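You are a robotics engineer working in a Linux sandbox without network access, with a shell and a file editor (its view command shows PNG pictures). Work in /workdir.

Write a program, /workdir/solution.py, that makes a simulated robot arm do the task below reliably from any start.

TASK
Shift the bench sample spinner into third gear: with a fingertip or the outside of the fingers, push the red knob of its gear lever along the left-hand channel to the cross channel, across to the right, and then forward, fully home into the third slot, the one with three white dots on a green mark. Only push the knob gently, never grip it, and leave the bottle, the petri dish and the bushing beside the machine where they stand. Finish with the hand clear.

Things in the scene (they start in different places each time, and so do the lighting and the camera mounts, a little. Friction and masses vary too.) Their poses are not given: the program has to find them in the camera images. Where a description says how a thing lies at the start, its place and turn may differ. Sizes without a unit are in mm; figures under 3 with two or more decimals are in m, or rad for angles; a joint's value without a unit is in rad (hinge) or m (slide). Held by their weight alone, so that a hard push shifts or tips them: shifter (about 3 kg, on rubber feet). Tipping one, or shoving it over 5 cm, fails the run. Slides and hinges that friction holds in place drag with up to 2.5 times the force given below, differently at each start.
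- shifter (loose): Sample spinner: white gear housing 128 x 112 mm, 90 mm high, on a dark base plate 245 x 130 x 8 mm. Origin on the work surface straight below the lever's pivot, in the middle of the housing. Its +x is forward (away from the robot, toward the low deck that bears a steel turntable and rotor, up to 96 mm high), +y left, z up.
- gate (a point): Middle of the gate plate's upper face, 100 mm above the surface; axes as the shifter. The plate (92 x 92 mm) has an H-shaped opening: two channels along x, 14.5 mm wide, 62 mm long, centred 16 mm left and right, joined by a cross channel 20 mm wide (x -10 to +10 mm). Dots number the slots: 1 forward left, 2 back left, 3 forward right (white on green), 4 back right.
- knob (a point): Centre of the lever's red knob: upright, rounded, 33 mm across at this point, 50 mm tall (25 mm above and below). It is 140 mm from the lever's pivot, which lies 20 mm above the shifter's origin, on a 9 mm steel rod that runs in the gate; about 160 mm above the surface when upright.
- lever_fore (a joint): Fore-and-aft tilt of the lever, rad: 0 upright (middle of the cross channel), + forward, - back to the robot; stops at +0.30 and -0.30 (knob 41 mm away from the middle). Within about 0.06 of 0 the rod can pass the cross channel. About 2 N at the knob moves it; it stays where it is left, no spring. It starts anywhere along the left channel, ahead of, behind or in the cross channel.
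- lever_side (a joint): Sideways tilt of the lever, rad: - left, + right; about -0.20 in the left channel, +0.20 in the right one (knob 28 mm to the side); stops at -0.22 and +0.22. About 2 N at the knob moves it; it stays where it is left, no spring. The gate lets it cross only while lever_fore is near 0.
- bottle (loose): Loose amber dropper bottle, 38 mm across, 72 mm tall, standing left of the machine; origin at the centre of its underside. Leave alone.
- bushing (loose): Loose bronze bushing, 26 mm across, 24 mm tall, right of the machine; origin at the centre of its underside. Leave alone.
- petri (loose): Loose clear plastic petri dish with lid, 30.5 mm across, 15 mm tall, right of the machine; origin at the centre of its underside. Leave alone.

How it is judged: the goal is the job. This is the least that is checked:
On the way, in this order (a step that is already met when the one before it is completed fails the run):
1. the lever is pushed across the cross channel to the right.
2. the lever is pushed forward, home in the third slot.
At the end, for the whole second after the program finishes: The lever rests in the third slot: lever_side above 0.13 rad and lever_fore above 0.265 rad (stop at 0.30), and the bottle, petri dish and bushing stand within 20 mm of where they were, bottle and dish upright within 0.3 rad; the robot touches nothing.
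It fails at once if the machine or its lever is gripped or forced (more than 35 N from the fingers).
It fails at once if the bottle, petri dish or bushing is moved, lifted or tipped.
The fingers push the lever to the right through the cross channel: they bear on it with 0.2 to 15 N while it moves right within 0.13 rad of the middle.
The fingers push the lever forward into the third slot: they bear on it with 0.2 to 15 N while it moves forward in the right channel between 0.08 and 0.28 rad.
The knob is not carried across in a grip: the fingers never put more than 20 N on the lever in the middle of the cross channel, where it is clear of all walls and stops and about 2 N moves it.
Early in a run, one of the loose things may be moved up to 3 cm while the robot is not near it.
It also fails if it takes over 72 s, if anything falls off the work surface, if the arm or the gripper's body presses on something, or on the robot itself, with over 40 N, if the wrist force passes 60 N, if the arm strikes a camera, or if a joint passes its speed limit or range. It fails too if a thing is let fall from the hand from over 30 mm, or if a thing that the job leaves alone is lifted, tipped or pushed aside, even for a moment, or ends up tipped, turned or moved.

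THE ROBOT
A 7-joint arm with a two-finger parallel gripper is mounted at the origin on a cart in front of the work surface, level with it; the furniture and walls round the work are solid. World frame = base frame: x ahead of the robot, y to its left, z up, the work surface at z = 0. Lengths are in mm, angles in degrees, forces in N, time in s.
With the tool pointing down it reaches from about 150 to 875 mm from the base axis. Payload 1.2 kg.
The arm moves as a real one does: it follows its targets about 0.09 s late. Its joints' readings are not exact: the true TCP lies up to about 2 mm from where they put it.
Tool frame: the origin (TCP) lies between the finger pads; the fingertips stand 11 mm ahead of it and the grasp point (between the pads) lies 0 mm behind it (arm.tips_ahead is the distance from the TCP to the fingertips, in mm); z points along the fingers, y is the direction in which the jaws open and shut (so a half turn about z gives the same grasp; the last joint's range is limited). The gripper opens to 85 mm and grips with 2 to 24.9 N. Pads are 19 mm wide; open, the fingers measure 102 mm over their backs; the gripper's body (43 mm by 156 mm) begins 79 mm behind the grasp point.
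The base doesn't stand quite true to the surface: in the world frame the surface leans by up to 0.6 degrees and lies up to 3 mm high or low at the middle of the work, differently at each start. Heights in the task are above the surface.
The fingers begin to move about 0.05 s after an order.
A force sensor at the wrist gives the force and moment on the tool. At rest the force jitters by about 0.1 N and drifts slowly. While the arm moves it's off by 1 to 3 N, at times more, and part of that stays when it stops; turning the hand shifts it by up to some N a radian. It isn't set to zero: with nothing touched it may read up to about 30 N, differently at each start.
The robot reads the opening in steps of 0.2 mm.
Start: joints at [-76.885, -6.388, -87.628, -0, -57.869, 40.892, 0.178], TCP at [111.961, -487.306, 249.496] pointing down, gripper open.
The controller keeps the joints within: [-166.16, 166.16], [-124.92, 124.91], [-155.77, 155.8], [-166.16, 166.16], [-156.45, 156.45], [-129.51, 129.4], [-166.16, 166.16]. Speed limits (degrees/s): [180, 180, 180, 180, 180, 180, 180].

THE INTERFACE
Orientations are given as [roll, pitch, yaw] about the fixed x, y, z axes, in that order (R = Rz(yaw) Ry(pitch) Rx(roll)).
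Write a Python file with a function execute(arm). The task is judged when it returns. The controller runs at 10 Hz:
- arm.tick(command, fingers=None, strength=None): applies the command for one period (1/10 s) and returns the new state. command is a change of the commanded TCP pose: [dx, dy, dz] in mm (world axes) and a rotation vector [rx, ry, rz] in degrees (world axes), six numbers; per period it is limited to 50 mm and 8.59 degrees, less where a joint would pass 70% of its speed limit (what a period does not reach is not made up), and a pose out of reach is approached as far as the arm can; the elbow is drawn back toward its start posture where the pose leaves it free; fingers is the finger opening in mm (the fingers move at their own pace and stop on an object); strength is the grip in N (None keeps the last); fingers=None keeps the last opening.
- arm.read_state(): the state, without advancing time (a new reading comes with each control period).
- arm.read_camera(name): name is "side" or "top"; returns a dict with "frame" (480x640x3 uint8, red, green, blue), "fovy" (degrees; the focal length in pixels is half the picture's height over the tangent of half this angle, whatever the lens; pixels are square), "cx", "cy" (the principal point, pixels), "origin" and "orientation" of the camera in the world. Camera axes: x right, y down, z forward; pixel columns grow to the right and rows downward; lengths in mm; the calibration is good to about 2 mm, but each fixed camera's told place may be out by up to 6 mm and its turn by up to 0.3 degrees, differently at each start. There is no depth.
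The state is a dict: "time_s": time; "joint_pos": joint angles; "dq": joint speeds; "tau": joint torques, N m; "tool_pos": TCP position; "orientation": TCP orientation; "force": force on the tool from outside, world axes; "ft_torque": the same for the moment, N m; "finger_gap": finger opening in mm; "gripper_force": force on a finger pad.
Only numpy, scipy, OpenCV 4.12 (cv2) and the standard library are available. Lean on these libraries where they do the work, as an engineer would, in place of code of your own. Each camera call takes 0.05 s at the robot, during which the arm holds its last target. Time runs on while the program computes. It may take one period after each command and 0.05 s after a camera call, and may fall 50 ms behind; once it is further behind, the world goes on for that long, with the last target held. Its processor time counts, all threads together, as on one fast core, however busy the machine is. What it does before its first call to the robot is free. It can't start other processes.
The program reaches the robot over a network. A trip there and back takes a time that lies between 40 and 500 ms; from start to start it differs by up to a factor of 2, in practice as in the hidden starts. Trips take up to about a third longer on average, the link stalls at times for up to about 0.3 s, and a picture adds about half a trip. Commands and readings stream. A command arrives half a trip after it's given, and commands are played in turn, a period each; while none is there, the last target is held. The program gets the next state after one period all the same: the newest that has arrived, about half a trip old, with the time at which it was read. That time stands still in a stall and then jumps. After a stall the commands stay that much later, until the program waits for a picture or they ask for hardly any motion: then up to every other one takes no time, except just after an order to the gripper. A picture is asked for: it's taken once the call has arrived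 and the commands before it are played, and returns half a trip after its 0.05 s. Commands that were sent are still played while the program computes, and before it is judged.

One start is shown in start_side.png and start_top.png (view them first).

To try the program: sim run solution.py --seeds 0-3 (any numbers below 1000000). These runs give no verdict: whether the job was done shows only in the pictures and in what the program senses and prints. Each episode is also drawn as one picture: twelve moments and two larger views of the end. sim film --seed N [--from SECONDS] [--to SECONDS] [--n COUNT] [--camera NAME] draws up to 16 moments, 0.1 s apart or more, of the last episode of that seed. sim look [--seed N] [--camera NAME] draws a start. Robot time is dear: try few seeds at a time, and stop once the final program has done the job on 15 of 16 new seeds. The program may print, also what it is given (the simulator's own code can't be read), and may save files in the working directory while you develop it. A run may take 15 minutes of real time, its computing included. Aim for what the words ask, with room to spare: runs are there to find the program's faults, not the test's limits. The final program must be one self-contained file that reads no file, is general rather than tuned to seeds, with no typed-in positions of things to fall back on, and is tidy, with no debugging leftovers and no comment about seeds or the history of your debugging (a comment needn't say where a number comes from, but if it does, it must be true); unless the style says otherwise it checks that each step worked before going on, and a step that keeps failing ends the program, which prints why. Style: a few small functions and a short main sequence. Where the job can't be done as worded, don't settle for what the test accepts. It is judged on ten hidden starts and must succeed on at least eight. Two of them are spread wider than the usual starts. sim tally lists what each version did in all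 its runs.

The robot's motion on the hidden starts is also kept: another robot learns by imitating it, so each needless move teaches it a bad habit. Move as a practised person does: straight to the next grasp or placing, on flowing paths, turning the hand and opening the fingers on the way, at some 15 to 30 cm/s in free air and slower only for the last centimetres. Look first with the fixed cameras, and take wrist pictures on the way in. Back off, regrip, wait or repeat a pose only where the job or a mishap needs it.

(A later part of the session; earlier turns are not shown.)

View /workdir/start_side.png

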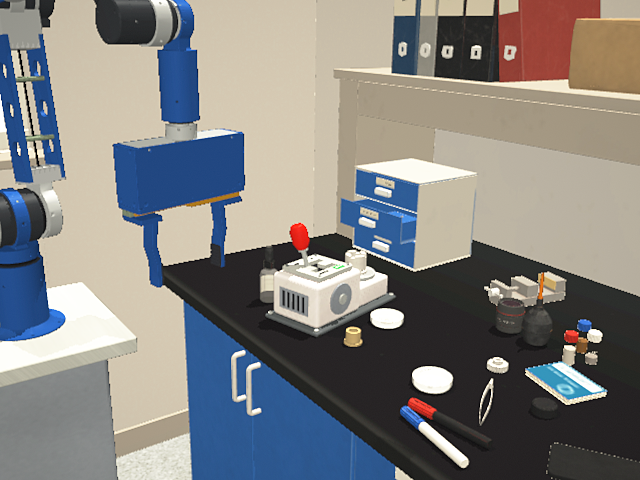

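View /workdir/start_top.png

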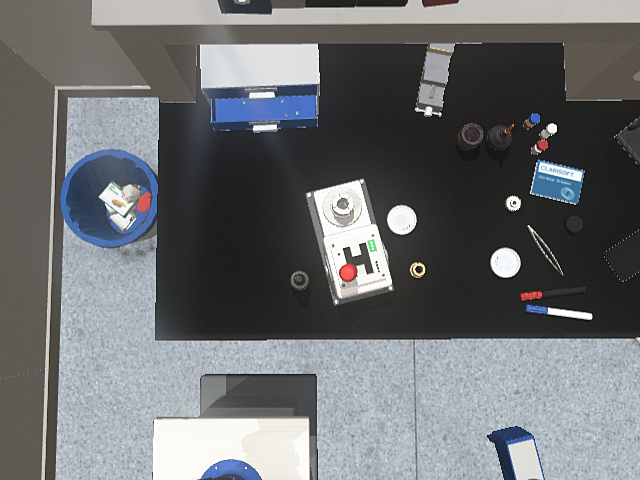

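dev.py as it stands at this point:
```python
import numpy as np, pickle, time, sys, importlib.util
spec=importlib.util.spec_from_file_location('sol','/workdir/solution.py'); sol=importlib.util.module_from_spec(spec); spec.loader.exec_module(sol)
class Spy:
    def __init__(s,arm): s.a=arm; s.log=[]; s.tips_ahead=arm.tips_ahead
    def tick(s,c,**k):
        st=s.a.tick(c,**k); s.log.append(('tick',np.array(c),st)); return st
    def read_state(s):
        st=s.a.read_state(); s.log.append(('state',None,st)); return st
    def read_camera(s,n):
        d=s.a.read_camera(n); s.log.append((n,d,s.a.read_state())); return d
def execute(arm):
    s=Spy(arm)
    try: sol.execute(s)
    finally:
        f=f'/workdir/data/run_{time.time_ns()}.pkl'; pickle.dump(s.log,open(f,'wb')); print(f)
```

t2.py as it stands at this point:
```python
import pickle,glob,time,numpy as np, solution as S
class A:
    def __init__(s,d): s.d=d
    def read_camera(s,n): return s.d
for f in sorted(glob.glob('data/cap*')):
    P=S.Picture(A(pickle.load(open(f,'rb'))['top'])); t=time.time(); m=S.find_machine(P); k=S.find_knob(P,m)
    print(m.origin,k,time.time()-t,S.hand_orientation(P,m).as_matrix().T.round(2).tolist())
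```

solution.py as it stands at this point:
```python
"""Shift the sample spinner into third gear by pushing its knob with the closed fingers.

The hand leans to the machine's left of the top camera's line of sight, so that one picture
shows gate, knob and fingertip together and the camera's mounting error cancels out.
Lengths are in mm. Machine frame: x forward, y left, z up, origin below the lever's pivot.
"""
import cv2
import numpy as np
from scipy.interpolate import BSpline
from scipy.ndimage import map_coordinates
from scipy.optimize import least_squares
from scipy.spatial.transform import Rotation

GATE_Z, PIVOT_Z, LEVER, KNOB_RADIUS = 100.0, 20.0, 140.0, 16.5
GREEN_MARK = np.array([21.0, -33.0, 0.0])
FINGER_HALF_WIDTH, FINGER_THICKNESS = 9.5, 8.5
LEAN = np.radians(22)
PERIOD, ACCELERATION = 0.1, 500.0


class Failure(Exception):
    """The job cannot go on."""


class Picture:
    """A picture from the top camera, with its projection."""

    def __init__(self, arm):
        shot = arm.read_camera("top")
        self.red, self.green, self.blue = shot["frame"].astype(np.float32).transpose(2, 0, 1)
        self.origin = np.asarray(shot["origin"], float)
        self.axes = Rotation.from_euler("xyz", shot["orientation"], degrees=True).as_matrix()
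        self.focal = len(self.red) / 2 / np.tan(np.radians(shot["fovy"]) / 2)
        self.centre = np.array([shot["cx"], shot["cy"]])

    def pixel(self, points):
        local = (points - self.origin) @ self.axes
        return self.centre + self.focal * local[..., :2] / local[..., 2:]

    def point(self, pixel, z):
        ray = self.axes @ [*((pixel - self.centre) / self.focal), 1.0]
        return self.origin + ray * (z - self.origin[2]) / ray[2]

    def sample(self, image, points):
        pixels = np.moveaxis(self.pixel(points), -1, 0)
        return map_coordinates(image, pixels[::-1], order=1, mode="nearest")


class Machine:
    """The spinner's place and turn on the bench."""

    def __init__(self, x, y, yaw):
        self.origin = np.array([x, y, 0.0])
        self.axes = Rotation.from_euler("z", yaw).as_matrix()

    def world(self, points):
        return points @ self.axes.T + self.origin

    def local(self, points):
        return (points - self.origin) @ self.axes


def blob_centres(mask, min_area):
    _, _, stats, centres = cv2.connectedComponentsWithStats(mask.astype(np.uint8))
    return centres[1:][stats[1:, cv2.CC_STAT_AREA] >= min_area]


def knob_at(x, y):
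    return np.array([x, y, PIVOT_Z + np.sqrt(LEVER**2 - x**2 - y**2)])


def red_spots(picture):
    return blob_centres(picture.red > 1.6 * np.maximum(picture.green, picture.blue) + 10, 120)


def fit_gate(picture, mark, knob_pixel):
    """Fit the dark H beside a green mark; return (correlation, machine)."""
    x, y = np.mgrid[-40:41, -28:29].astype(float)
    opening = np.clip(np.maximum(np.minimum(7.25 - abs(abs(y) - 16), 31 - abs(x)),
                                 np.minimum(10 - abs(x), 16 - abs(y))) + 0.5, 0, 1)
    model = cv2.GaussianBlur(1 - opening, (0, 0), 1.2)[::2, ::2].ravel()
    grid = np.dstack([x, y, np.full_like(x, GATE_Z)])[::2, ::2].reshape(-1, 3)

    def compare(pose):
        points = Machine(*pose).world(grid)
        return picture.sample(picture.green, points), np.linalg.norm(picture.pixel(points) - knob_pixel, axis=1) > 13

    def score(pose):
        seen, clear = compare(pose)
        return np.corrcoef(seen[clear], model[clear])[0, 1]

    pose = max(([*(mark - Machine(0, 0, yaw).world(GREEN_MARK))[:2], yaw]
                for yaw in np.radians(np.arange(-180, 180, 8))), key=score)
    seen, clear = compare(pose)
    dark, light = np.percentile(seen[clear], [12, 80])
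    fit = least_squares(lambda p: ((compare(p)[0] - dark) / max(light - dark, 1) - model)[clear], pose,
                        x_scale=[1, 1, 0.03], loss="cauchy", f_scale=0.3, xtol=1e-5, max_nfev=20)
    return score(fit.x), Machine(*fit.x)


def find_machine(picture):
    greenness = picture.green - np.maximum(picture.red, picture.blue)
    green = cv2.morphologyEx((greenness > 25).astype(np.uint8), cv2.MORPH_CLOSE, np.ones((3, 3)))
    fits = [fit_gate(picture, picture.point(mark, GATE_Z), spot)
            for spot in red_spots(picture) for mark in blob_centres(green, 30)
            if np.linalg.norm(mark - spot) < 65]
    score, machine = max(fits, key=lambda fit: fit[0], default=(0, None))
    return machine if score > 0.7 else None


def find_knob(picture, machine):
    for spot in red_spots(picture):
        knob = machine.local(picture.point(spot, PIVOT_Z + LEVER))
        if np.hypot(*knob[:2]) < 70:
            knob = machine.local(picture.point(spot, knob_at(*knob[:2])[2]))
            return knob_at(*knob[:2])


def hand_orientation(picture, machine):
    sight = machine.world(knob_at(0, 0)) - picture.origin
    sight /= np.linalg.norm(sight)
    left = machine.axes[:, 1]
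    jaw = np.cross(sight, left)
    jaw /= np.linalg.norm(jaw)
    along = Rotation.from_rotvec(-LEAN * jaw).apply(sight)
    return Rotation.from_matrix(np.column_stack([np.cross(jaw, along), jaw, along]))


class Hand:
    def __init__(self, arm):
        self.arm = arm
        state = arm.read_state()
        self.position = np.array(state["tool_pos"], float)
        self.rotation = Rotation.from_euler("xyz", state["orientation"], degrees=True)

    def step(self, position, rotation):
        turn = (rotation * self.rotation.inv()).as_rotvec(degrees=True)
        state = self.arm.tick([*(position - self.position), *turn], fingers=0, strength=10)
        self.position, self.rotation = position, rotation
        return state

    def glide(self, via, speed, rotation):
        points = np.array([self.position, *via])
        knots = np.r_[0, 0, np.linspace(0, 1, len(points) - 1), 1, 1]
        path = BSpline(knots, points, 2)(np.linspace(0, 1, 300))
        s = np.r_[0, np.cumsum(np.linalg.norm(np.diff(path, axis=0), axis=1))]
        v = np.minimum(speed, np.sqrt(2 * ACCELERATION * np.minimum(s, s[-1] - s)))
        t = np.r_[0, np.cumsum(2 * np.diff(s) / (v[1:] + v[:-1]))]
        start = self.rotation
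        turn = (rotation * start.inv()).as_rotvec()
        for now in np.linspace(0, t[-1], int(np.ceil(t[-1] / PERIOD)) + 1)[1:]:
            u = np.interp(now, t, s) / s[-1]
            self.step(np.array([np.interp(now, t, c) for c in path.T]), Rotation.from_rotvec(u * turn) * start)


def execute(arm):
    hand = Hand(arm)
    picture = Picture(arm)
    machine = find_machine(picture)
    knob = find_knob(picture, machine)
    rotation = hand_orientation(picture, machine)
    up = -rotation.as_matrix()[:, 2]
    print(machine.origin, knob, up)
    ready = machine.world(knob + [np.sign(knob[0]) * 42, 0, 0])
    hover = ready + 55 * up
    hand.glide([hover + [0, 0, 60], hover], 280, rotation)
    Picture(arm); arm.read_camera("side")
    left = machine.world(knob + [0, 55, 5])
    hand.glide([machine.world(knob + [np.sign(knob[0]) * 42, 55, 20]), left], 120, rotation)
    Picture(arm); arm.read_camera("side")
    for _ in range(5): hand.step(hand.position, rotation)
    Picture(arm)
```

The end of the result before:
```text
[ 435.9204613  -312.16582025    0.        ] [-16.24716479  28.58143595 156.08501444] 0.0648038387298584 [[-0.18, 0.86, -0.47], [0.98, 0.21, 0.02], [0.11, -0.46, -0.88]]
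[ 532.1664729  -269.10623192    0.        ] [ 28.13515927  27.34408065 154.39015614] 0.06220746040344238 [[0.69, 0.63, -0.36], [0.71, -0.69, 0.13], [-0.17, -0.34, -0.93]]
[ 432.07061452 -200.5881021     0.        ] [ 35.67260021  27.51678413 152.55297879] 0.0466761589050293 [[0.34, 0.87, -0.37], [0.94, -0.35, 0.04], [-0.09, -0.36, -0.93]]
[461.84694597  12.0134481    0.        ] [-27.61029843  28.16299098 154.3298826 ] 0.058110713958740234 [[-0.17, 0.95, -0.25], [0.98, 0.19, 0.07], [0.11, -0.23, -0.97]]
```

```bash
cd /workdir; sim run dev.py --seeds 0-1; cat > show.py <<'E'
import pickle,glob,sys,numpy as np,cv2, solution as S
class A:
    def __init__(s,d): s.d=d
    def read_camera(s,n): return s.d
def load(n): return [pickle.load(open(f,'rb')) for f in sorted(glob.glob('data/run*'))[-n:]]
if __name__=='__main__':
  rows=[]
  for log in load(int(sys.argv[1])):
    row=[]
    for kind,d,st in log[2:]:
        if kind in('top','side'):
            P=S.Picture(A(d)); c=P.pixel(st['tool_pos']).astype(int)
            im=cv2.getRectSubPix(d['frame'],(100,100),tuple(map(float,c))); im=cv2.resize(im,None,fx=4,fy=4,interpolation=cv2.INTER_CUBIC)
            cv2.circle(im,tuple(((P.pixel(st['tool_pos'])-c)*4+200).astype(int)),2,(255,255,0),-1); row.append(im)
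    rows.append(np.hstack((row+[0*row[0]]*5)[:5]))
  cv2.imwrite('data/m.png',np.vstack(rows)[...,::-1])
E
python3 show.py 2; python3 - <<'E'
from show import *
np.set_printoptions(precision=1,suppress=True,linewidth=200)
for log in load(2):
    c=log[0][2]['tool_pos'].copy()
    for k,d,st in log:
        if k=='tick': c=c+d[:3]
        print(k,round(st['time_s'],2),c,st['tool_pos']-c,st['force'],st['joint_pos'].round(),st['finger_gap'])
E
```

View /workdir/data/m.png

```text
seed 0: ran (6.32 s, 0.07 s of it while the program computed)
  peaks (forces smoothed over 0.04 s; joint_speed as a share of its limit): {'wrist_N': 0.85, 'joint_speed': 0.39}
  printed:
    [ 532.1664729  -269.10623192    0.        ] [ 28.13515927  27.34408065 154.39015614] [0.16505903 0.34106379 0.92543558]
    /workdir/data/run_1799214736974617217.pkl
seed 1: ran (6.49 s, 0.08 s of it while the program computed)
  peaks (forces smoothed over 0.04 s; joint_speed as a share of its limit): {'wrist_N': 0.93, 'joint_speed': 0.36}
  printed:
    [461.84694597  12.0134481    0.        ] [-27.61029843  28.16299098 154.3298826 ] [-0.11318535  0.23070346  0.96641864]
    /workdir/data/run_1799214737105752909.pkl
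seed 0 drawn, picture: /workdir/pics/film_6_0.png
seed 1 drawn, picture: /workdir/pics/film_6_1.png
2 run
state 0.0 [ 113.3 -485.4  247.2] [0. 0. 0.] [  3.7   7.2 -12.1] [-77.  -6. -88.   0. -58.  41.   0.] 84.63
top 0.12 [ 113.3 -485.4  247.2] [ 0. -0.  0.] [  3.8   7.2 -12. ] [-77.  -6. -88.   0. -58.  41.   0.] 84.63
tick 0.27 [ 115.9 -484.3  247.3] [-2.7 -1.1 -0.1] [  3.7   7.1 -12.2] [-77.  -6. -88.   0. -58.  41.   0.] 84.63
tick 0.4 [ 122.  -481.7  247.5] [-8.7 -3.8  0. ] [  3.6   7.4 -12.1] [-77.  -6. -88.   0. -58.  41.   0.] 78.43
tick 0.5 [ 132.9 -477.3  247.9] [-18.1  -9.3   2.3] [  3.1   7.  -11.8] [-76.  -7. -88.  -0. -58.  41.   2.] 66.33999999999999
tick 0.6 [ 148.1 -471.   248.4] [-22.8 -11.8   2.9] [  4.3   7.3 -12.1] [-75.  -7. -88.  -0. -58.  40.   3.] 53.475
tick 0.7 [ 167.7 -462.8  249. ] [-30.  -13.7   2.9] [  2.9   7.1 -12.1] [-74.  -8. -89.  -0. -58.  40.   7.] 40.455
tick 0.8 [ 191.6 -453.   249.6] [-36.6 -16.6   2.9] [  3.3   7.2 -12.6] [-71.  -9. -89.  -1. -58.  39.  11.] 27.435000000000002
tick 0.9 [ 216.7 -442.6  250.2] [-40.4 -17.9   2.9] [  3.5   6.4 -12.5] [-68. -10. -90.  -1. -58.  39.  16.] 14.415000000000001
tick 1.0 [ 241.9 -432.2  250.7] [-41.2 -18.1   3.1] [  4.5   7.1 -13.1] [-64. -10. -91.  -2. -58.  38.  23.] 2.79
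tick 1.1 [ 267.  -421.8  251.1] [-41.2 -18.    3.3] [  4.6   6.8 -12.8] [-60. -11. -91.  -3. -58.  38.  29.] 0.465
tick 1.2 [ 292.1 -411.4  251.3] [-41.  -17.9   3.5] [  5.5   7.7 -13. ] [-56. -11. -91.  -4. -57.  37.  36.] 0.465
tick 1.3 [ 317.3 -401.1  251.4] [-41.1 -17.4   4.4] [  3.8   6.4 -12.5] [-52. -11. -91.  -5. -57.  37.  43.] 0.465
tick 1.39 [ 342.4 -390.7  251.3] [-43.8 -16.7   2.7] [  4.7   7.5 -13.1] [-48. -10. -91.  -6. -57.  37.  50.] 0.465
tick 1.5 [ 367.6 -380.3  251. ] [-41.2 -15.3   2.3] [  5.5   7.2 -12.8] [-44.  -9. -91.  -8. -56.  37.  57.] 0.465
tick 1.6 [ 392.7 -369.9  250.5] [-40.6 -14.4   2.6] [  5.4   7.3 -12.5] [-40.  -8. -90.  -9. -56.  37.  63.] 0.465
tick 1.7 [ 417.8 -359.5  249.7] [-41.  -14.5   3. ] [  5.5   6.2 -13. ] [-36.  -7. -89. -11. -55.  38.  70.] 0.465
tick 1.8 [ 442.9 -349.1  248.6] [-41.  -14.4   3.5] [  5.    6.6 -13.2] [-33.  -5. -88. -12. -55.  38.  76.] 0.465
tick 1.9 [ 468.  -338.8  247.1] [-41.2 -14.4   4.1] [  6.2   5.7 -12.9] [-30.  -3. -86. -14. -54.  39.  82.] 0.465
tick 2.0 [ 493.1 -328.4  245.1] [-41.2 -14.4   4.9] [  5.9   5.4 -12.6] [-27.  -0. -84. -15. -53.  40.  88.] 0.465
tick 2.1 [ 518.1 -318.1  242.5] [-41.2 -14.4   5.9] [  5.7   5.5 -12.2] [-24.   3. -82. -16. -53.  42.  94.] 0.465
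tick 2.2 [ 543.1 -307.8  238.9] [-41.2 -14.3   7.3] [  4.9   4.9 -12.9] [-21.   6. -79. -17. -52.  43.  99.] 0.465
tick 2.3 [ 566.5 -298.1  234.1] [-39.6 -13.6   9.2] [  6.    6.1 -12.3] [-19.   9. -76. -19. -51.  44. 104.] 0.465
tick 2.4 [ 585.4 -290.3  228.3] [-32.9 -11.7  10.7] [  6.6   4.7 -14. ] [-17.  12. -74. -20. -51.  46. 109.] 0.465
tick 2.5 [ 599.3 -284.5  221.5] [-25.4  -8.2  12. ] [  5.8   5.  -13.2] [-15.  15. -71. -20. -50.  47. 114.] 0.465
tick 2.6 [ 607.6 -281.1  214. ] [-16.8  -4.4  13.1] [  6.1   4.4 -13.1] [-13.  18. -69. -21. -49.  48. 117.] 0.465
tick 2.7 [ 610.3 -280.   207.6] [-8.  -0.5 12.2] [  6.5   5.5 -13.7] [-13.  19. -68. -21. -49.  49. 119.] 0.465
tick 2.8 [ 610.5 -279.9  205.3] [-2.5  1.9  7.4] [  7.    4.9 -13.8] [-12.  20. -67. -22. -49.  49. 121.] 0.465
top 2.96 [ 610.5 -279.9  205.3] [-1.2  0.5  2.5] [  6.6   4.7 -13.2] [-12.  21. -67. -22. -48.  49. 122.] 0.465
side 3.12 [ 610.5 -279.9  205.3] [-0.9 -0.4  2.7] [  6.6   4.8 -13.4] [-12.  21. -67. -22. -48.  49. 122.] 0.465
tick 3.23 [ 611.9 -278.8  203.7] [-2.5 -2.1  4.3] [  6.6   4.3 -13.2] [-12.  21. -67. -22. -48.  49. 122.] 0.465
tick 3.33 [ 616.  -275.5  199. ] [-5.9 -5.8  8.3] [  6.7   4.2 -13.2] [-12.  21. -67. -22. -48.  49. 122.] 0.465
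tick 3.42 [ 621.3 -269.4  191.2] [ -9.3 -11.7  13.3] [  6.3   4.4 -12.8] [-12.  22. -67. -22. -48.  49. 122.] 0.465
tick 3.52 [ 624.5 -261.9  183. ] [ -9.7 -18.3  15.5] [  6.8   3.8 -13.6] [-12.  22. -67. -22. -48.  49. 123.] 0.465
tick 3.62 [ 624.7 -253.4  175. ] [ -3.9 -19.   16.4] [  6.2   4.2 -14. ] [-11.  23. -67. -22. -48.  49. 124.] 0.465
tick 3.73 [ 621.4 -244.5  168.2] [  2.9 -17.6  16.2] [  5.5   4.3 -12.9] [-10.  23. -67. -22. -48.  48. 125.] 0.465
tick 3.83 [ 615.8 -236.4  162.9] [  8.4 -14.2  11. ] [  7.5   4.2 -13.3] [ -9.  23. -68. -22. -48.  48. 126.] 0.465
tick 3.92 [ 611.5 -231.5  160.2] [ 8.3 -7.9  5.5] [  6.5   5.1 -13.9] [ -9.  22. -70. -22. -48.  47. 126.] 0.465
tick 4.03 [ 609.9 -230.   159.4] [ 4.  -3.9  3. ] [  6.3   5.  -13.4] [ -8.  21. -71. -22. -48.  46. 127.] 0.465
top 4.18 [ 609.9 -230.   159.4] [-0.3 -1.   2.2] [  6.3   4.4 -13.4] [ -8.  21. -72. -21. -48.  46. 128.] 0.465
side 4.33 [ 609.9 -230.   159.4] [-0.6 -1.   2.5] [  6.5   4.6 -13.3] [ -8.  21. -72. -21. -48.  46. 128.] 0.465
tick 4.43 [ 609.9 -230.   159.4] [-0.8 -1.3  2.5] [  6.3   4.7 -13.3] [ -8.  21. -72. -21. -48.  46. 128.] 0.465
tick 4.53 [ 609.9 -230.   159.4] [-1.  -1.6  2.5] [  6.4   4.7 -13.5] [ -8.  21. -72. -21. -48.  46. 128.] 0.465
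tick 4.63 [ 609.9 -230.   159.4] [-1.1 -1.8  2.4] [  6.6   4.7 -13.2] [ -8.  21. -72. -21. -48.  46. 128.] 0.465
tick 4.72 [ 609.9 -230.   159.4] [-1.3 -1.9  2.4] [  6.6   4.6 -13.3] [ -8.  21. -72. -21. -48.  46. 128.] 0.465
tick 4.83 [ 609.9 -230.   159.4] [-1.3 -2.   2.4] [  6.4   4.5 -13.2] [ -8.  21. -72. -21. -48.  46. 128.] 0.465
top 4.99 [ 609.9 -230.   159.4] [-1.4 -2.   2.4] [  6.6   4.3 -13.2] [ -8.  21. -72. -21. -49.  46. 128.] 0.465
state 0.0 [ 112.5 -484.4  244.8] [0. 0. 0.] [ 1.1 -6.9 -3.1] [-77.  -6. -88.   0. -58.  41.   0.] 84.63
top 0.11 [ 112.5 -484.4  244.8] [ 0.  0. -0.] [ 1.2 -6.8 -3. ] [-77.  -6. -88.   0. -58.  41.   0.] 84.63
tick 0.29 [ 113.9 -481.7  244.9] [-1.4 -2.6 -0.1] [ 0.9 -6.8 -3.2] [-77.  -6. -88.   0. -58.  41.   0.] 84.63
tick 0.39 [ 116.8 -476.   245.2] [-3.2 -7.7  0.9] [ 0.8 -6.8 -2.9] [-77.  -6. -88.   0. -58.  41.   0.] 76.57
tick 0.49 [ 122.1 -465.7  245.6] [ -6.5 -14.9   2.2] [ 0.8 -6.9 -2.8] [-76.  -7. -88.   0. -58.  41.   1.] 64.17
tick 0.59 [ 129.6 -451.2  246.2] [ -9.9 -21.    2.8] [ 0.9 -6.5 -3.1] [-76.  -8. -89.   0. -59.  40.   1.] 51.30500000000001
tick 0.69 [ 139.2 -432.6  246.9] [-13.1 -26.9   3.3] [ 0.9 -6.5 -3.7] [-75. -10. -91.   0. -59.  40.   3.] 38.285
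tick 0.79 [ 150.8 -410.   247.7] [-16.  -32.6   3.4] [ 0.8 -6.6 -3. ] [-73. -13. -93.   0. -60.  39.   4.] 25.265
tick 0.89 [ 163.2 -385.9  248.5] [-17.5 -35.6   3.7] [ 1.  -7.1 -3.1] [-71. -16. -95.   0. -61.  38.   7.] 12.245000000000001
tick 0.99 [ 175.6 -361.9  249.2] [-18.1 -34.7   3.9] [ 0.9 -6.6 -2.9] [-68. -19. -97.   0. -62.  37.   9.] 2.0149999999999997
tick 1.09 [ 187.9 -337.9  249.8] [-17.8 -34.9   4.2] [ 0.1 -6.1 -2.7] [-65. -22. -99.   0. -63.  37.  12.] 0.465
tick 1.19 [ 200.3 -313.9  250.3] [-17.9 -34.8   4.4] [ 0.6 -6.7 -3.6] [ -62.  -25. -101.   -0.  -64.   36.   16.] 0.465
tick 1.29 [ 212.7 -289.8  250.7] [-18.1 -34.8   4.6] [ 0.9 -6.6 -1.8] [ -58.  -28. -103.   -0.  -65.   35.   19.] 0.465
tick 1.39 [ 225.1 -265.8  250.9] [-18.2 -34.8   4.8] [ 1.8 -6.2 -3.2] [ -54.  -31. -105.   -1.  -66.   35.   24.] 0.465
tick 1.47 [ 237.4 -241.8  251. ] [-21.4 -40.8   4.9] [ 1.5 -5.6 -3.6] [ -51.  -32. -106.   -1.  -67.   34.   27.] 0.465
tick 1.59 [ 249.8 -217.8  251. ] [-18.6 -34.9   5.1] [ 0.1 -5.2 -3.4] [ -45.  -35. -107.   -2.  -68.   34.   33.] 0.465
tick 1.69 [ 262.2 -193.7  250.7] [-18.7 -35.    5.4] [ 0.6 -6.8 -3. ] [ -39.  -37. -108.   -3.  -68.   34.   38.] 0.465
tick 1.79 [ 274.5 -169.7  250.3] [-18.9 -35.1   5.6] [-0.1 -5.6 -2.3] [ -33.  -38. -109.   -4.  -69.   34.   44.] 0.465
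tick 1.89 [ 286.9 -145.7  249.6] [-19.1 -35.3   6. ] [ 0.7 -6.4 -1.8] [ -27.  -39. -110.   -5.  -69.   34.   50.] 0.465
tick 1.99 [ 299.3 -121.7  248.6] [-19.2 -35.5   6.4] [ 0.7 -6.1 -2.9] [ -20.  -40. -110.   -7.  -69.   34.   56.] 0.465
tick 2.09 [311.6 -97.7 247.2] [-19.3 -35.5   7.1] [ 1.5 -6.2 -2.9] [ -14.  -40. -110.   -8.  -69.   34.   62.] 0.465
tick 2.19 [324.  -73.7 245.3] [-19.4 -34.9   8. ] [ 2.  -5.1 -2.9] [  -8.  -39. -110.   -9.  -69.   34.   68.] 0.465
tick 2.29 [336.3 -49.8 242.9] [-20.1 -33.9   7.3] [ 2.1 -6.  -1.7] [  -1.  -38. -110.  -10.  -69.   34.   74.] 0.465
tick 2.39 [348.6 -25.9 239.5] [-21.3 -34.1   6.8] [ 1.2 -5.9 -1.9] [   4.  -37. -110.  -12.  -68.   34.   80.] 0.465
tick 2.49 [360.1  -3.6 234.9] [-20.7 -32.9   8.1] [ 1.3 -5.5 -2.6] [   9.  -35. -110.  -13.  -67.   35.   85.] 0.465
tick 2.59 [369.3  14.4 229.5] [-18.4 -28.1   9.4] [ 1.  -5.1 -2.4] [  14.  -33. -109.  -13.  -66.   35.   89.] 0.465
tick 2.69 [376.2  27.7 223.2] [-15.4 -21.8  10.7] [ 0.8 -6.3 -2. ] [  17.  -31. -109.  -14.  -65.   35.   93.] 0.465
tick 2.79 [380.3  35.8 216. ] [-11.9 -14.6  11.9] [ 0.8 -5.9 -1.5] [  20.  -29. -109.  -15.  -65.   35.   96.] 0.465
tick 2.89 [381.7  38.5 209.8] [-8.  -7.  12.2] [ 0.4 -5.6 -2.3] [  21.  -28. -109.  -15.  -64.   35.   98.] 0.465
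tick 2.99 [381.9  38.7 207.5] [-2.8 -2.1 10.5] [ 0.5 -6.1 -2.5] [  22.  -27. -109.  -15.  -64.   34.   99.] 0.465
top 3.12 [381.9  38.7 207.5] [-1.3 -1.6  6.3] [ 0.9 -6.3 -2.3] [  22.  -27. -109.  -16.  -63.   34.   99.] 0.465
side 3.26 [381.9  38.7 207.5] [-1.1 -2.   5.5] [ 1.2 -5.9 -2.4] [  22.  -27. -109.  -16.  -63.   34.   99.] 0.465
tick 3.36 [381.7  40.5 206.1] [-0.8 -4.1  6.6] [ 0.4 -6.  -2.5] [  22.  -27. -109.  -16.  -63.   34.   99.] 0.465
tick 3.46 [381.4  45.7 201.8] [-0.4 -9.3  9.7] [ 0.6 -6.3 -2.1] [  22.  -27. -109.  -16.  -63.   34.  100.] 0.465
tick 3.55 [381.9  53.9 194.9] [ -0.6 -16.9  13.9] [ 1.3 -7.7 -2.4] [  22.  -27. -109.  -16.  -63.   34.  100.] 0.465
tick 3.66 [383.8  62.3 187.6] [ -2.  -17.1  15. ] [ 0.7 -6.5 -3. ] [  24.  -26. -110.  -16.  -63.   33.  102.] 0.465
tick 3.76 [387.7  70.2 180.3] [ -4.7 -15.8  14.9] [ 1.2 -6.1 -3. ] [  25.  -26. -110.  -16.  -62.   33.  103.] 0.465
tick 3.86 [393.7  77.  173.5] [ -7.9 -12.7  14.3] [ 0.5 -6.  -2.9] [  26.  -25. -110.  -16.  -62.   33.  104.] 0.465
tick 3.96 [401.6  82.4 167.5] [-10.8  -9.2  12.5] [ 0.3 -6.1 -3.5] [  27.  -23. -110.  -15.  -61.   32.  105.] 0.465
tick 4.06 [410.4  86.1 162.7] [-14.1  -7.9   8.9] [ 1.2 -5.7 -2.7] [  27.  -22. -110.  -15.  -60.   32.  105.] 0.465
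tick 4.16 [416.5  87.7 160.1] [-12.5  -5.7   6.5] [ 0.9 -6.  -2.3] [  27.  -20. -109.  -15.  -60.   32.  106.] 0.465
tick 4.26 [418.5  88.2 159.3] [-5.3 -2.8  4.9] [ 1.1 -6.5 -2.4] [  27.  -19. -109.  -15.  -59.   31.  106.] 0.465
top 4.4 [418.5  88.2 159.3] [-1.  -2.6  4. ] [ 0.8 -6.  -2.2] [  26.  -18. -108.  -15.  -59.   31.  106.] 0.465
side 4.53 [418.5  88.2 159.3] [-0.3 -3.1  4.5] [ 0.7 -6.1 -2.6] [  26.  -18. -108.  -15.  -59.   32.  106.] 0.465
tick 4.63 [418.5  88.2 159.3] [-0.3 -3.2  4.7] [ 0.9 -5.9 -2.6] [  26.  -18. -108.  -15.  -59.   32.  106.] 0.465
tick 4.73 [418.5  88.2 159.3] [-0.2 -3.1  4.8] [ 0.7 -6.2 -2.5] [  26.  -18. -108.  -15.  -59.   32.  106.] 0.465
tick 4.83 [418.5  88.2 159.3] [-0.1 -3.1  4.9] [ 0.7 -6.1 -2.4] [  26.  -18. -108.  -15.  -59.   32.  106.] 0.465
tick 4.93 [418.5  88.2 159.3] [-0.2 -3.1  4.9] [ 0.6 -6.1 -2.4] [  26.  -18. -108.  -15.  -59.   32.  106.] 0.465
tick 5.03 [418.5  88.2 159.3] [-0.5 -3.1  4.8] [ 0.7 -6.2 -2.5] [  26.  -18. -108.  -15.  -59.   32.  106.] 0.465
top 5.17 [418.5  88.2 159.3] [-0.5 -3.1  4.7] [ 0.7 -6.1 -2.6] [  26.  -18. -108.  -15.  -59.   31.  106.] 0.465
```

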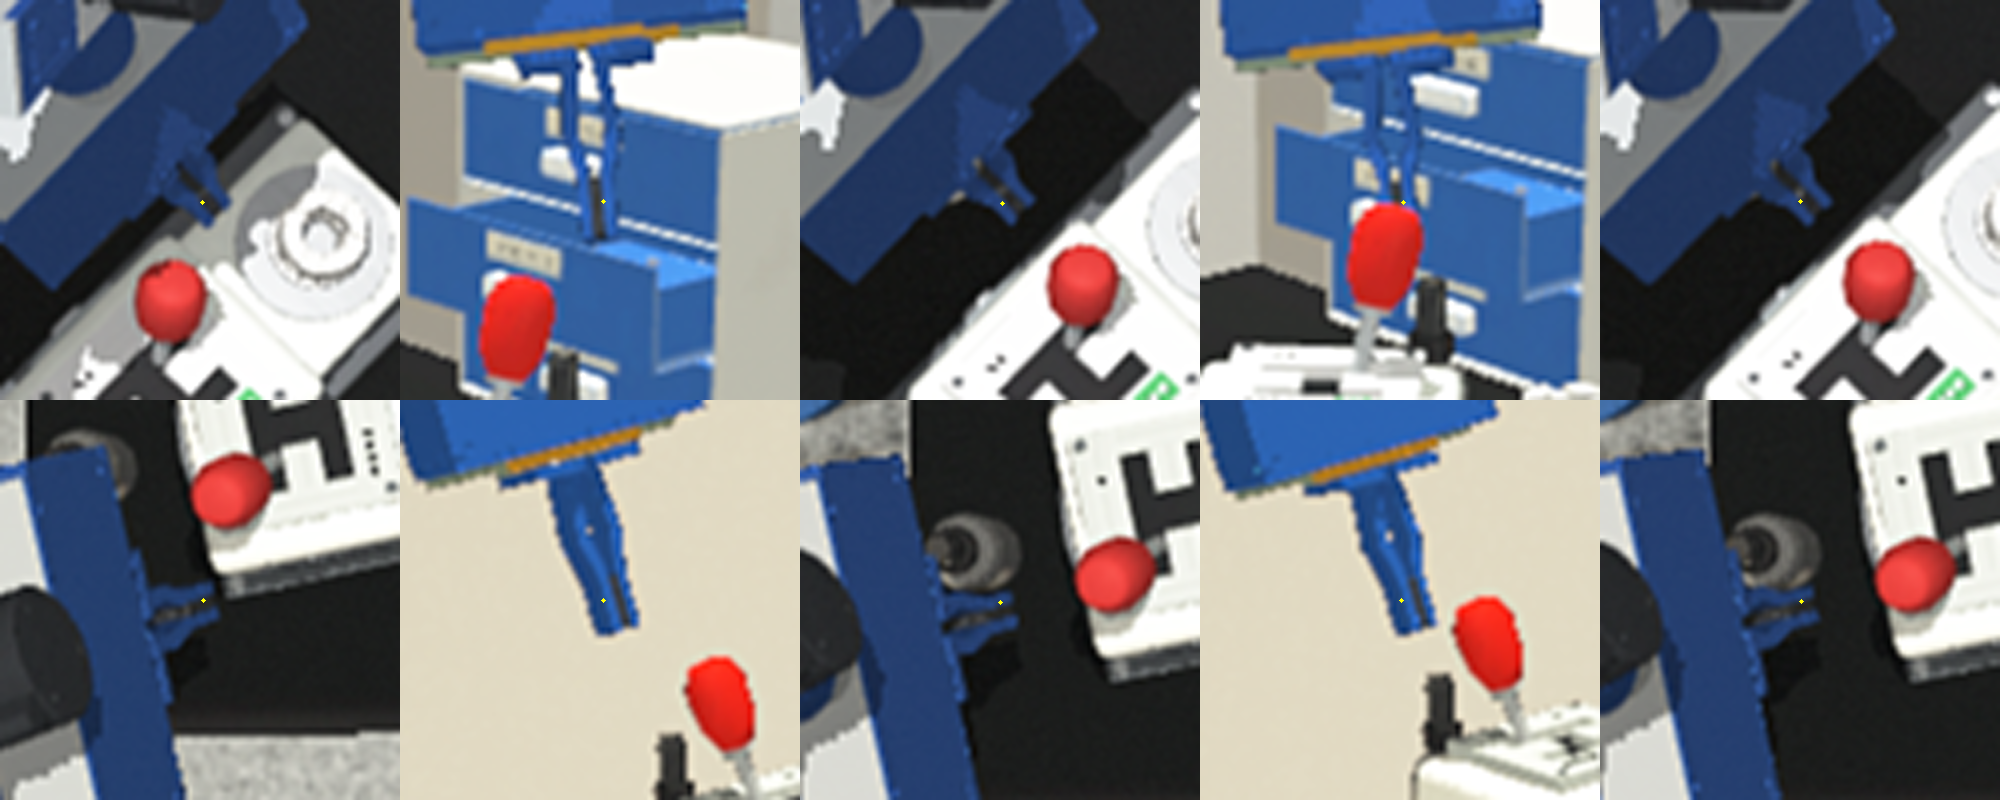

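```bash
cd /workdir; cat > t3.py <<'E'
from show import *
from scipy.spatial.transform import Rotation
rows=[]
for log in load(2):
    row=[]
    for kind,d,st in log[2:]:
        if kind!='top': continue
        P=S.Picture(A(d)); R=Rotation.from_euler('xyz',st['orientation'],degrees=True).as_matrix()
        sight=st['tool_pos']-P.origin; sight/=np.linalg.norm(sight)
        jaw=R[:,1]; out=np.cross(sight,jaw); out*=np.sign(out@R[:,2])/np.linalg.norm(out)
        v,u=np.mgrid[-35:35:.125,-35:35:.125]
        im=P.sample(np.clip(P.blue-1.15*np.maximum(P.red,P.green),0,None),st['tool_pos']+u[...,None]*jaw+v[...,None]*out)
        print(im.max(),np.degrees(np.arccos(sight@R[:,2])))
        im=cv2.cvtColor(np.clip(im*5,0,255).astype(np.uint8),8); im[::80]=(0,0,255); im[:,40::80]=(0,0,255);  im[::80]=cv2.cvtColor(im[1::80,:,0],8); im[40::80]=(0,0,255)
        row.append(im)
    rows.append(np.hstack(row))
cv2.imwrite('data/m.png',np.vstack(rows))
E
python3 t3.py
```

View /workdir/data/m.png

```text
67.508415 24.7363271467764
68.63429 26.115210861425442
68.44416 26.04045854879436
62.834778 24.995682666329685
65.394875 26.268028632630177
66.64859 26.251050485338038
```

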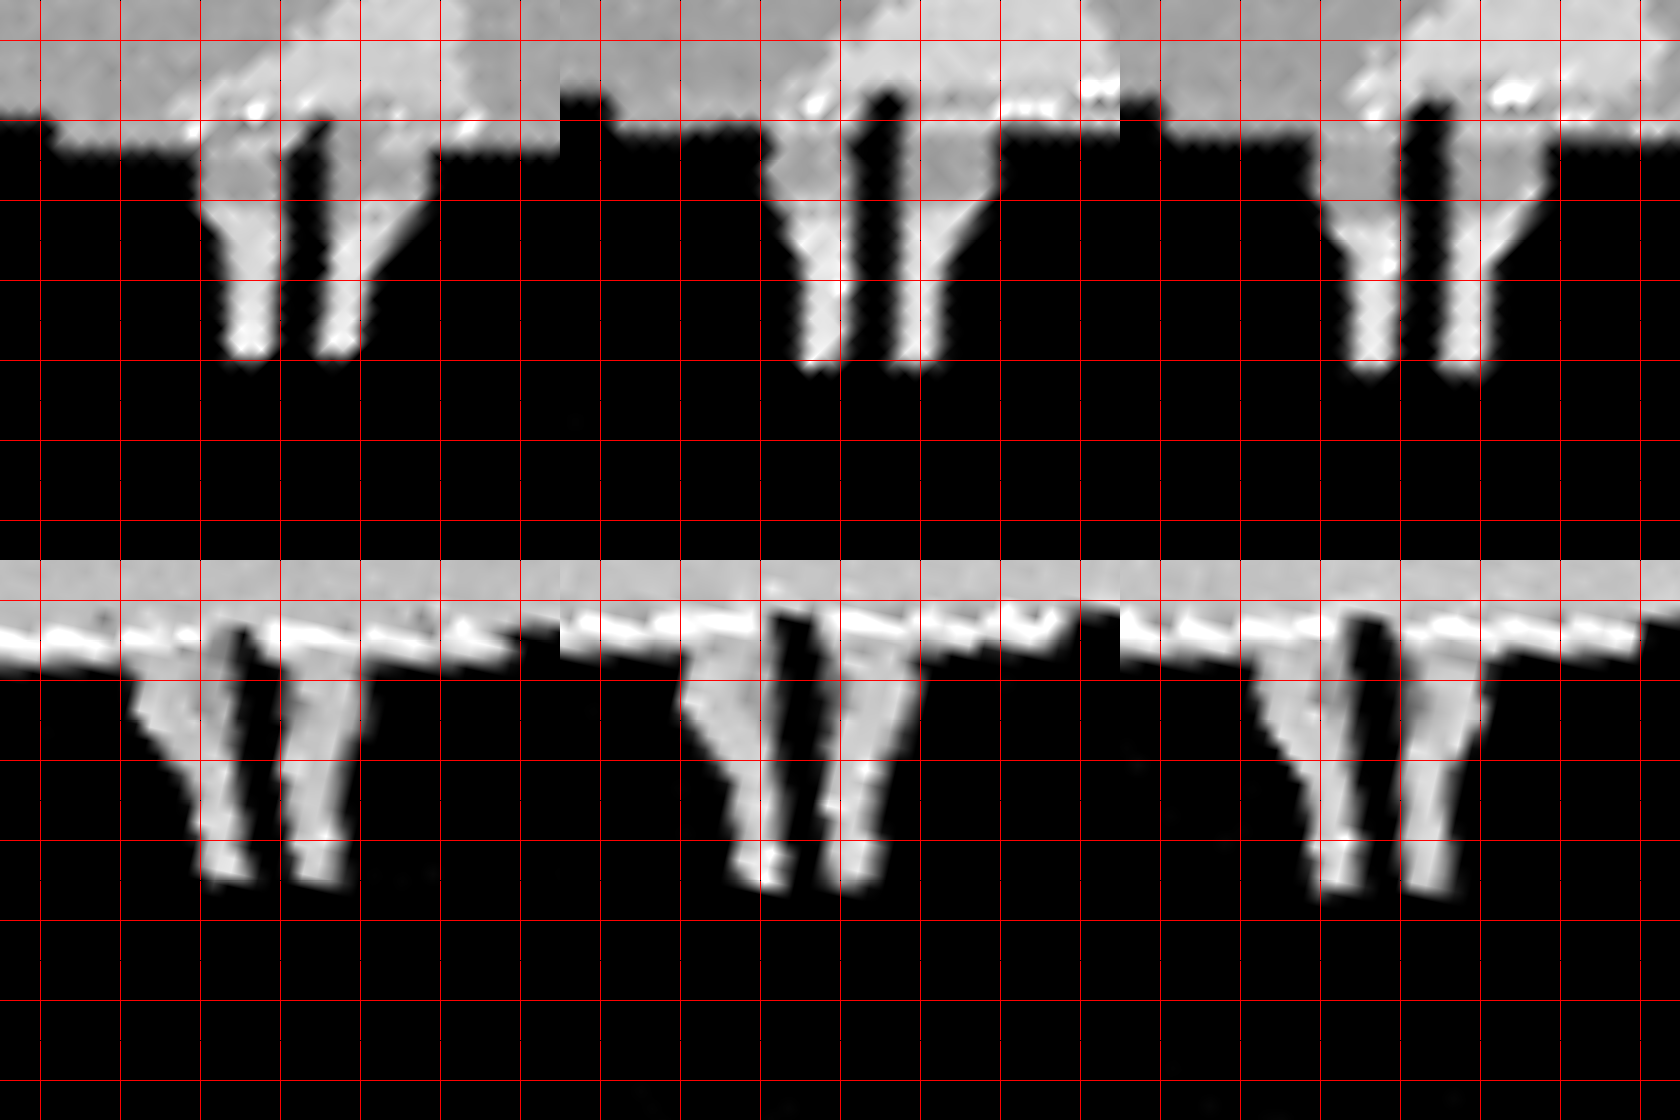

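```bash
cd /workdir; cat > solution.py <<'E'
"""Shift the sample spinner into third gear by pushing its knob with the closed fingers.

The hand leans to the machine's left of the top camera's line of sight, so that one picture
shows gate, knob and fingertip together and the camera's mounting error cancels out.
Units: mm, s, N. Machine frame: x forward, y left, z up, origin below the lever's pivot.
"""
from collections import Counter, namedtuple

import cv2
import numpy as np
from scipy.interpolate import BSpline
from scipy.ndimage import map_coordinates
from scipy.optimize import least_squares
from scipy.spatial.transform import Rotation

# The machine. Lever positions are those of the knob's centre.
GATE_Z, PIVOT_Z, LEVER, KNOB_RADIUS = 100.0, 20.0, 140.0, 17.0
GREEN_MARK = np.array([21.0, -33.0, 0.0])
RIGHT_CHANNEL_Y, FORWARD_STOP_X = -28.0, 41.0
FORWARD, LEFT, UP = np.eye(3)

# The closed fingers in the tool frame, whose x points to the machine's left and y forward.
TIP_EDGE = np.array([-9.5, 0.0, 11.0])
FINGER_BACK = 8.8
LEAN = np.radians(22)

PERIOD, ACCELERATION = 0.1, 500.0
TRAVEL_SPEED, NEAR_SPEED, PUSH_SPEED, CREEP_SPEED = 280.0, 160.0, 55.0, 12.0
CLEARANCE, HOVER_HEIGHT, LEAVE_HEIGHT = 15.0, 55.0, 90.0
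STOP_FORCE, JAM_FORCE = 3.0, 11.0
TRIES = 3

Stroke = namedtuple("Stroke", "name direction goal to_stop")


class Failure(Exception):
    """The job cannot go on."""


def unit(vector):
    return vector / np.linalg.norm(vector)


def knob_at(x, y):
    return np.array([x, y, PIVOT_Z + np.sqrt(LEVER**2 - x**2 - y**2)])


class Machine:
    """The spinner's place and turn on the bench."""

    def __init__(self, pose):
        self.pose = pose
        self.origin = np.array([pose[0], pose[1], 0.0])
        self.axes = Rotation.from_euler("z", pose[2]).as_matrix()

    def world(self, points):
        return points @ self.axes.T + self.origin

    def local(self, points):
        return (points - self.origin) @ self.axes


class Picture:
    """A picture from the top camera: its projection and the colours that matter."""

    def __init__(self, arm):
        shot = arm.read_camera("top")
        red, green, blue = cv2.split(shot["frame"].astype(np.float32))
        self.brightness = green
        self.red = np.uint8(red > 1.6 * np.maximum(green, blue) + 10)
        self.green = np.uint8(green > np.maximum(red, blue) + 25)
        self.blueness = np.maximum(blue - 1.15 * np.maximum(red, green), 0)
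        self.covered = cv2.dilate(self.red | (self.blueness > 15), np.ones((5, 5)))
        self.origin = np.asarray(shot["origin"], float)
        self.axes = Rotation.from_euler("xyz", shot["orientation"], degrees=True).as_matrix()
        self.focal = len(red) / 2 / np.tan(np.radians(shot["fovy"]) / 2)
        self.centre = np.array([shot["cx"], shot["cy"]])

    def point(self, pixel, z):
        """The world point at height z that is seen at a pixel."""
        ray = self.axes @ [*((pixel - self.centre) / self.focal), 1.0]
        return self.origin + ray * (z - self.origin[2]) / ray[2]

    def sample(self, image, points):
        """The image's values where the world points are seen."""
        local = (points - self.origin) @ self.axes
        pixels = self.centre + self.focal * local[..., :2] / local[..., 2:]
        return map_coordinates(image, np.moveaxis(pixels, -1, 0)[::-1], order=1, mode="nearest")


def blob_centres(mask, min_area):
    """Centres of the mask's blobs, largest first."""
    mask = cv2.morphologyEx(mask, cv2.MORPH_CLOSE, np.ones((3, 3)))
    _, _, stats, centres = cv2.connectedComponentsWithStats(mask)
    areas = stats[1:, cv2.CC_STAT_AREA]
    return [centres[1 + i] for i in np.argsort(-areas) if areas[i] >= min_area]


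def gate_model():
    """Points on the gate plate and their brightness: 0 in the H-shaped opening, 1 around it."""
    x, y = np.mgrid[-40:41, -28:29].astype(float)
    depth = np.maximum(np.minimum(7.25 - abs(abs(y) - 16), 31 - abs(x)),
                       np.minimum(10 - abs(x), 16 - abs(y)))
    shade = cv2.GaussianBlur(np.clip(0.5 - depth, 0, 1), (0, 0), 1.2)
    points = np.dstack([x, y, np.full_like(x, GATE_Z)])
    return points[::2, ::2].reshape(-1, 3), shade[::2, ::2].ravel()


def fingertip_model():
    """The closed fingertips from above in 0.5 mm cells, and the cell at the middle of their edge."""
    out, across = np.mgrid[-16:8.1:0.5, -16:16.1:0.5]
    back = FINGER_BACK + 0.55 * np.maximum(-out - 10, 0)
    depth = np.minimum(np.minimum(abs(across) - 3, back - abs(across)), -out)
    return cv2.GaussianBlur(np.float32(np.clip(0.5 + 2 * depth, 0, 1)), (0, 0), 1.6), (32, 32)


GATE_POINTS, GATE_SHADE = gate_model()
TIP_SHADE, TIP_CELL = fingertip_model()


def fit_gate(picture, guesses):
    """Refine the best of the guessed poses on the H-shaped opening; None if it does not match."""
    def seen(pose, image=picture.brightness):
        return picture.sample(image, Machine(pose).world(GATE_POINTS))

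    def match(pose):
        clear = seen(pose, picture.covered) == 0
        if clear.mean() < 0.4:
            return -1.0
        return np.nan_to_num(np.corrcoef(seen(pose)[clear], GATE_SHADE[clear])[0, 1])

    pose = max(guesses, key=match)
    if match(pose) < 0.4:
        return None
    clear = seen(pose, picture.covered) == 0
    dark, light = np.percentile(seen(pose)[clear], [12, 80])
    fit = least_squares(lambda p: ((seen(p) - dark) / max(light - dark, 1) - GATE_SHADE)[clear], pose,
                        x_scale=[1, 1, 0.03], loss="cauchy", f_scale=0.3, xtol=1e-5, max_nfev=20)
    return Machine(fit.x) if match(fit.x) > 0.7 else None


def find_machine(picture, last=None):
    """Find the gate where it last was or, failing that, beside a green mark."""
    machine = last and fit_gate(picture, [last.pose])
    if machine:
        return machine
    for pixel in blob_centres(picture.green, 15):
        mark = picture.point(pixel, GATE_Z)
        machine = fit_gate(picture, [[*(mark - Machine([0, 0, yaw]).world(GREEN_MARK))[:2], yaw]
                                     for yaw in np.radians(np.arange(-180, 180, 8))])
        if machine:
            return machine
    raise Failure("the spinner's gate is not in the top camera's picture")


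def find_knob(picture, machine):
    """The knob's centre in the machine frame."""
    for pixel in blob_centres(picture.red, 100):
        x, y, _ = machine.local(picture.point(pixel, PIVOT_Z + LEVER))
        if np.hypot(x, y) < 70:
            return machine.local(picture.point(pixel, knob_at(x, y)[2]))
    raise Failure("the red knob is not visible over the gate")


def find_tip_offset(picture, position, rotation):
    """How far the fingertip is seen from where the arm reports it."""
    tip = position + rotation.apply(TIP_EDGE)
    across = rotation.apply([0, 1, 0])
    out = unit(np.cross(tip - picture.origin, across))
    steps = np.arange(-40, 40.1, 0.5)
    patch = picture.sample(picture.blueness, tip + steps[:, None, None] * out + steps[:, None] * across)
    _, match, _, (column, row) = cv2.minMaxLoc(cv2.matchTemplate(patch, TIP_SHADE, cv2.TM_CCOEFF_NORMED))
    if match < 0.7:
        raise Failure("the fingertip is not visible beside the knob")
    return steps[row + TIP_CELL[0]] * out + steps[column + TIP_CELL[1]] * across


def leaning_rotation(picture, machine):
    """Jaws along the channels, hand leaning left of the camera's line of sight."""
    sight = unit(machine.world(knob_at(0, 0)) - picture.origin)
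    jaw = unit(np.cross(sight, machine.axes @ LEFT))
    along = Rotation.from_rotvec(-LEAN * jaw).apply(sight)
    return Rotation.from_matrix(np.column_stack([np.cross(jaw, along), jaw, along]))


def curve(*points):
    """A smooth curve from the first point to the last that rounds off the ones between."""
    degree = min(2, len(points) - 1)
    knots = np.r_[[0] * degree, np.linspace(0, 1, len(points) - degree + 1), [1] * degree]
    return BSpline(knots, np.array(points), degree)(np.linspace(0, 1, 120))


def timed(legs, end_speed=0.0):
    """One point per period along the (curve, top speed) legs, with limited acceleration."""
    path = np.vstack([legs[0][0][:1]] + [points[1:] for points, _ in legs])
    limit = np.r_[0, np.concatenate([np.full(len(points) - 1, top) for points, top in legs])]
    limit[-1] = end_speed
    s = np.r_[0, np.cumsum(np.linalg.norm(np.diff(path, axis=0), axis=1))]
    speed = np.sqrt(np.min(limit**2 + 2 * ACCELERATION * abs(s[:, None] - s), axis=1))
    t = np.r_[0, np.cumsum(2 * np.diff(s) / (speed[1:] + speed[:-1] + 1e-9))]
    times = np.linspace(0, t[-1], int(t[-1] / PERIOD) + 2)[1:]
    return np.column_stack([np.interp(times, t, column) for column in path.T])


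class Hand:
    """The closed gripper, steered in the world as the top camera sees it."""

    def __init__(self, arm):
        self.arm = arm
        self.state = arm.read_state()
        self.offset = np.zeros(3)
        self.target = self.position()
        self.rotation = Rotation.from_euler("xyz", self.state["orientation"], degrees=True)

    def position(self):
        return self.state["tool_pos"] + self.offset

    def locate(self, picture):
        """Line the arm's readings up with the fingertip in a picture just taken."""
        self.state = self.arm.read_state()
        rotation = Rotation.from_euler("xyz", self.state["orientation"], degrees=True)
        self.offset = find_tip_offset(picture, self.state["tool_pos"], rotation)
        self.target = self.position()

    def step(self, target, turn=np.zeros(3)):
        self.state = self.arm.tick([*(target - self.target), *np.degrees(turn)], fingers=0, strength=15)
        self.target = target
        self.rotation = Rotation.from_rotvec(turn) * self.rotation

    def glide(self, via, speed, rotation=None):
        """Move through free air, turning the hand on the way."""
        turn = np.zeros(3) if rotation is None else (rotation * self.rotation.inv()).as_rotvec()
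        points = timed([(curve(self.target, *via), speed)])
        shares = np.diff(np.cos(np.linspace(np.pi, 0, len(points) + 1))) / 2
        for point, share in zip(points, shares):
            self.step(point, share * turn)

    def push(self, via, end, to_stop):
        """Swing in along via and push on to end, or to the stop near it; a jam ends the push."""
        direction = unit(end - via[-1])
        rest = self.state["force"]
        drags = []
        for point in timed([(curve(self.target, *via), NEAR_SPEED),
                            (curve(via[-1], end - 2 * direction), PUSH_SPEED)], CREEP_SPEED):
            self.step(point)
            drags.append((rest - self.state["force"]) @ direction)
            if np.linalg.norm(self.state["force"] - rest) > JAM_FORCE:
                return
        limit = min(np.median(drags[-4:]) + STOP_FORCE, JAM_FORCE)
        goal = 3.0 if to_stop else -1.5
        while (self.target - end) @ direction < 8:
            if (self.position() - end) @ direction > goal or (rest - self.state["force"]) @ direction > limit:
                return
            self.step(self.target + CREEP_SPEED * PERIOD * direction)


def next_stroke(knob):
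    """The push that the lever needs next; None once it is home in the third slot."""
    x, y, _ = knob
    if y < -20 and x > FORWARD_STOP_X - 3:
        return None
    if y < -25 or (y < -20 and x > 12):
        return Stroke("into the third slot", FORWARD, knob_at(FORWARD_STOP_X, y), True)
    if abs(x) < 5:
        return Stroke("across to the right", -LEFT, knob_at(x, RIGHT_CHANNEL_Y), False)
    return Stroke("to the cross channel", -np.sign(x) * FORWARD, knob_at(0, y), False)


def beside(machine, rotation, knob, direction, gap):
    """Where the TCP is when the fingers stand a gap short of pushing the knob in a direction.

    The back of a finger pushes along the channels, the edge of the fingertips across them.
    """
    touch = machine.world(knob - (KNOB_RADIUS + gap) * direction)
    if direction[0]:
        return touch - 3 * UP - rotation.apply([0, FINGER_BACK * direction[0], 0])
    return touch + 2 * UP - rotation.apply(TIP_EDGE)


def above(point, rotation, height):
    return point - rotation.apply([0, 0, height])


def approach(hand, picture, machine, knob):
    """Fly to just above the first push, and follow the machine if it is moved meanwhile."""
    for _ in range(TRIES):
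        rotation = leaning_rotation(picture, machine)
        ready = beside(machine, rotation, knob, next_stroke(knob).direction, CLEARANCE)
        hover = above(ready, rotation, HOVER_HEIGHT)
        rise = min(0.12 * np.linalg.norm(hover - hand.target), 50)
        hand.glide([hover + rise * UP, hover], TRAVEL_SPEED, rotation)
        picture, last = Picture(hand.arm), machine
        machine = find_machine(picture, last)
        if np.linalg.norm(machine.origin - last.origin) < 8:
            hand.locate(picture)
            return machine, find_knob(picture, machine)
    raise Failure("the spinner does not stay in one place")


def make_stroke(hand, machine, knob, stroke):
    """Push the knob, then go where the next push starts or, after the last, up and clear."""
    def place(centre, gap, direction=stroke.direction):
        return beside(machine, hand.rotation, centre, direction, gap)

    def corner(centre):
        return place(centre, CLEARANCE) + (KNOB_RADIUS + FINGER_BACK + CLEARANCE) * machine.axes @ LEFT

    ready = place(knob, CLEARANCE)
    if hand.target[2] > ready[2] + HOVER_HEIGHT / 2:
        via = [above(ready, hand.rotation, HOVER_HEIGHT / 2), ready]
    else:
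        via = [corner(knob), ready] if stroke.direction[0] else []
    hand.push(via + [place(knob, 4)], place(stroke.goal, 0), stroke.to_stop)

    back = hand.target - CLEARANCE * machine.axes @ stroke.direction
    if stroke.to_stop:
        via = [back, above(back, hand.rotation, LEAVE_HEIGHT)]
    elif stroke.direction[0]:
        via = [back, corner(stroke.goal), place(stroke.goal, CLEARANCE, -LEFT)]
    else:
        via = [back]
    hand.glide(via, NEAR_SPEED)


def shift_to_third(arm):
    hand = Hand(arm)
    picture = Picture(arm)
    machine = find_machine(picture)
    machine, knob = approach(hand, picture, machine, find_knob(picture, machine))
    tries = Counter()
    while stroke := next_stroke(knob):
        tries[stroke.name] += 1
        if tries[stroke.name] > TRIES:
            raise Failure(f"the lever will not go {stroke.name}")
        make_stroke(hand, machine, knob, stroke)
        picture = Picture(arm)
        machine = find_machine(picture, machine)
        knob = find_knob(picture, machine)
        hand.locate(picture)
        print(f"Pushed {stroke.name}: knob {knob[0]:.1f} mm forward, {-knob[1]:.1f} mm right.")


def execute(arm):
    try:
        shift_to_third(arm)
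        print("The lever is home in third gear.")
    except Failure as reason:
        print(f"Stopped: {reason}.")
E
python3 t2.py 2>&1 | tail -1; cat > t4.py <<'E'
from show import *
from scipy.spatial.transform import Rotation
import time
np.set_printoptions(precision=1,suppress=True,linewidth=200)
orig=cv2.minMaxLoc
def mm(x):
    r=orig(x); print('tipmatch %.2f'%r[1],end=' '); return r
cv2.minMaxLoc=mm
for log in load(int(sys.argv[1])):
    m=None; print()
    for kind,d,st in log:
        if kind!='top': continue
        t=time.time(); P=S.Picture(A(d)); first=m is None; m=S.find_machine(P,m); 
        pts=m.world(S.GATE_POINTS); c=P.sample(P.covered,pts)==0
        print('t %.1f'%st['time_s'],m.origin[:2],'yaw %.1f'%np.degrees(m.pose[2]),'clear %.2f corr %.2f'%(c.mean(),np.corrcoef(P.sample(P.brightness,pts)[c],S.GATE_SHADE[c])[0,1]),'knob',S.find_knob(P,m),end=' ')
        if not first: print(S.find_tip_offset(P,st['tool_pos'],Rotation.from_euler('xyz',st['orientation'],degrees=True)),end=' ')
        print('%.0f ms'%((time.time()-t)*1e3))
E
python3 t4.py 2
```

```text
AttributeError: module 'solution' has no attribute 'hand_orientation'

t 0.1 [ 532.1 -269.1] yaw -44.4 clear 0.88 corr 0.98 knob [ 28.2  27.4 154.6] 33 ms
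t 3.0 [ 532.2 -269.1] yaw -44.4 clear 0.88 corr 0.96 knob [ 28.1  27.4 154.6] tipmatch 0.95 [4.6 0.4 0.5] 14 ms
t 4.2 [ 532.2 -269.1] yaw -44.5 clear 0.88 corr 0.98 knob [ 28.1  27.4 154.6] tipmatch 0.97 [ 5.3 -1.   0.8] 8 ms
t 5.0 [ 532.2 -269.1] yaw -44.5 clear 0.88 corr 0.98 knob [ 28.1  27.4 154.6] tipmatch 0.96 [ 3.9 -0.3  0.6] 7 ms

t 0.1 [461.9  12. ] yaw 11.2 clear 0.89 corr 0.98 knob [-27.7  28.1 154.5] 25 ms
t 3.1 [461.9  12. ] yaw 11.2 clear 0.89 corr 0.98 knob [-27.6  28.1 154.5] tipmatch 1.00 [ -0.6 -11.7  -2. ] 7 ms
t 4.4 [461.9  12. ] yaw 11.2 clear 0.89 corr 0.98 knob [-27.7  28.2 154.4] tipmatch 0.96 [-6.   6.8  1.2] 7 ms
t 5.2 [461.9  12. ] yaw 11.2 clear 0.89 corr 0.98 knob [-27.6  28.2 154.4] tipmatch 0.96 [-4.5  6.6  1.2] 7 ms
```

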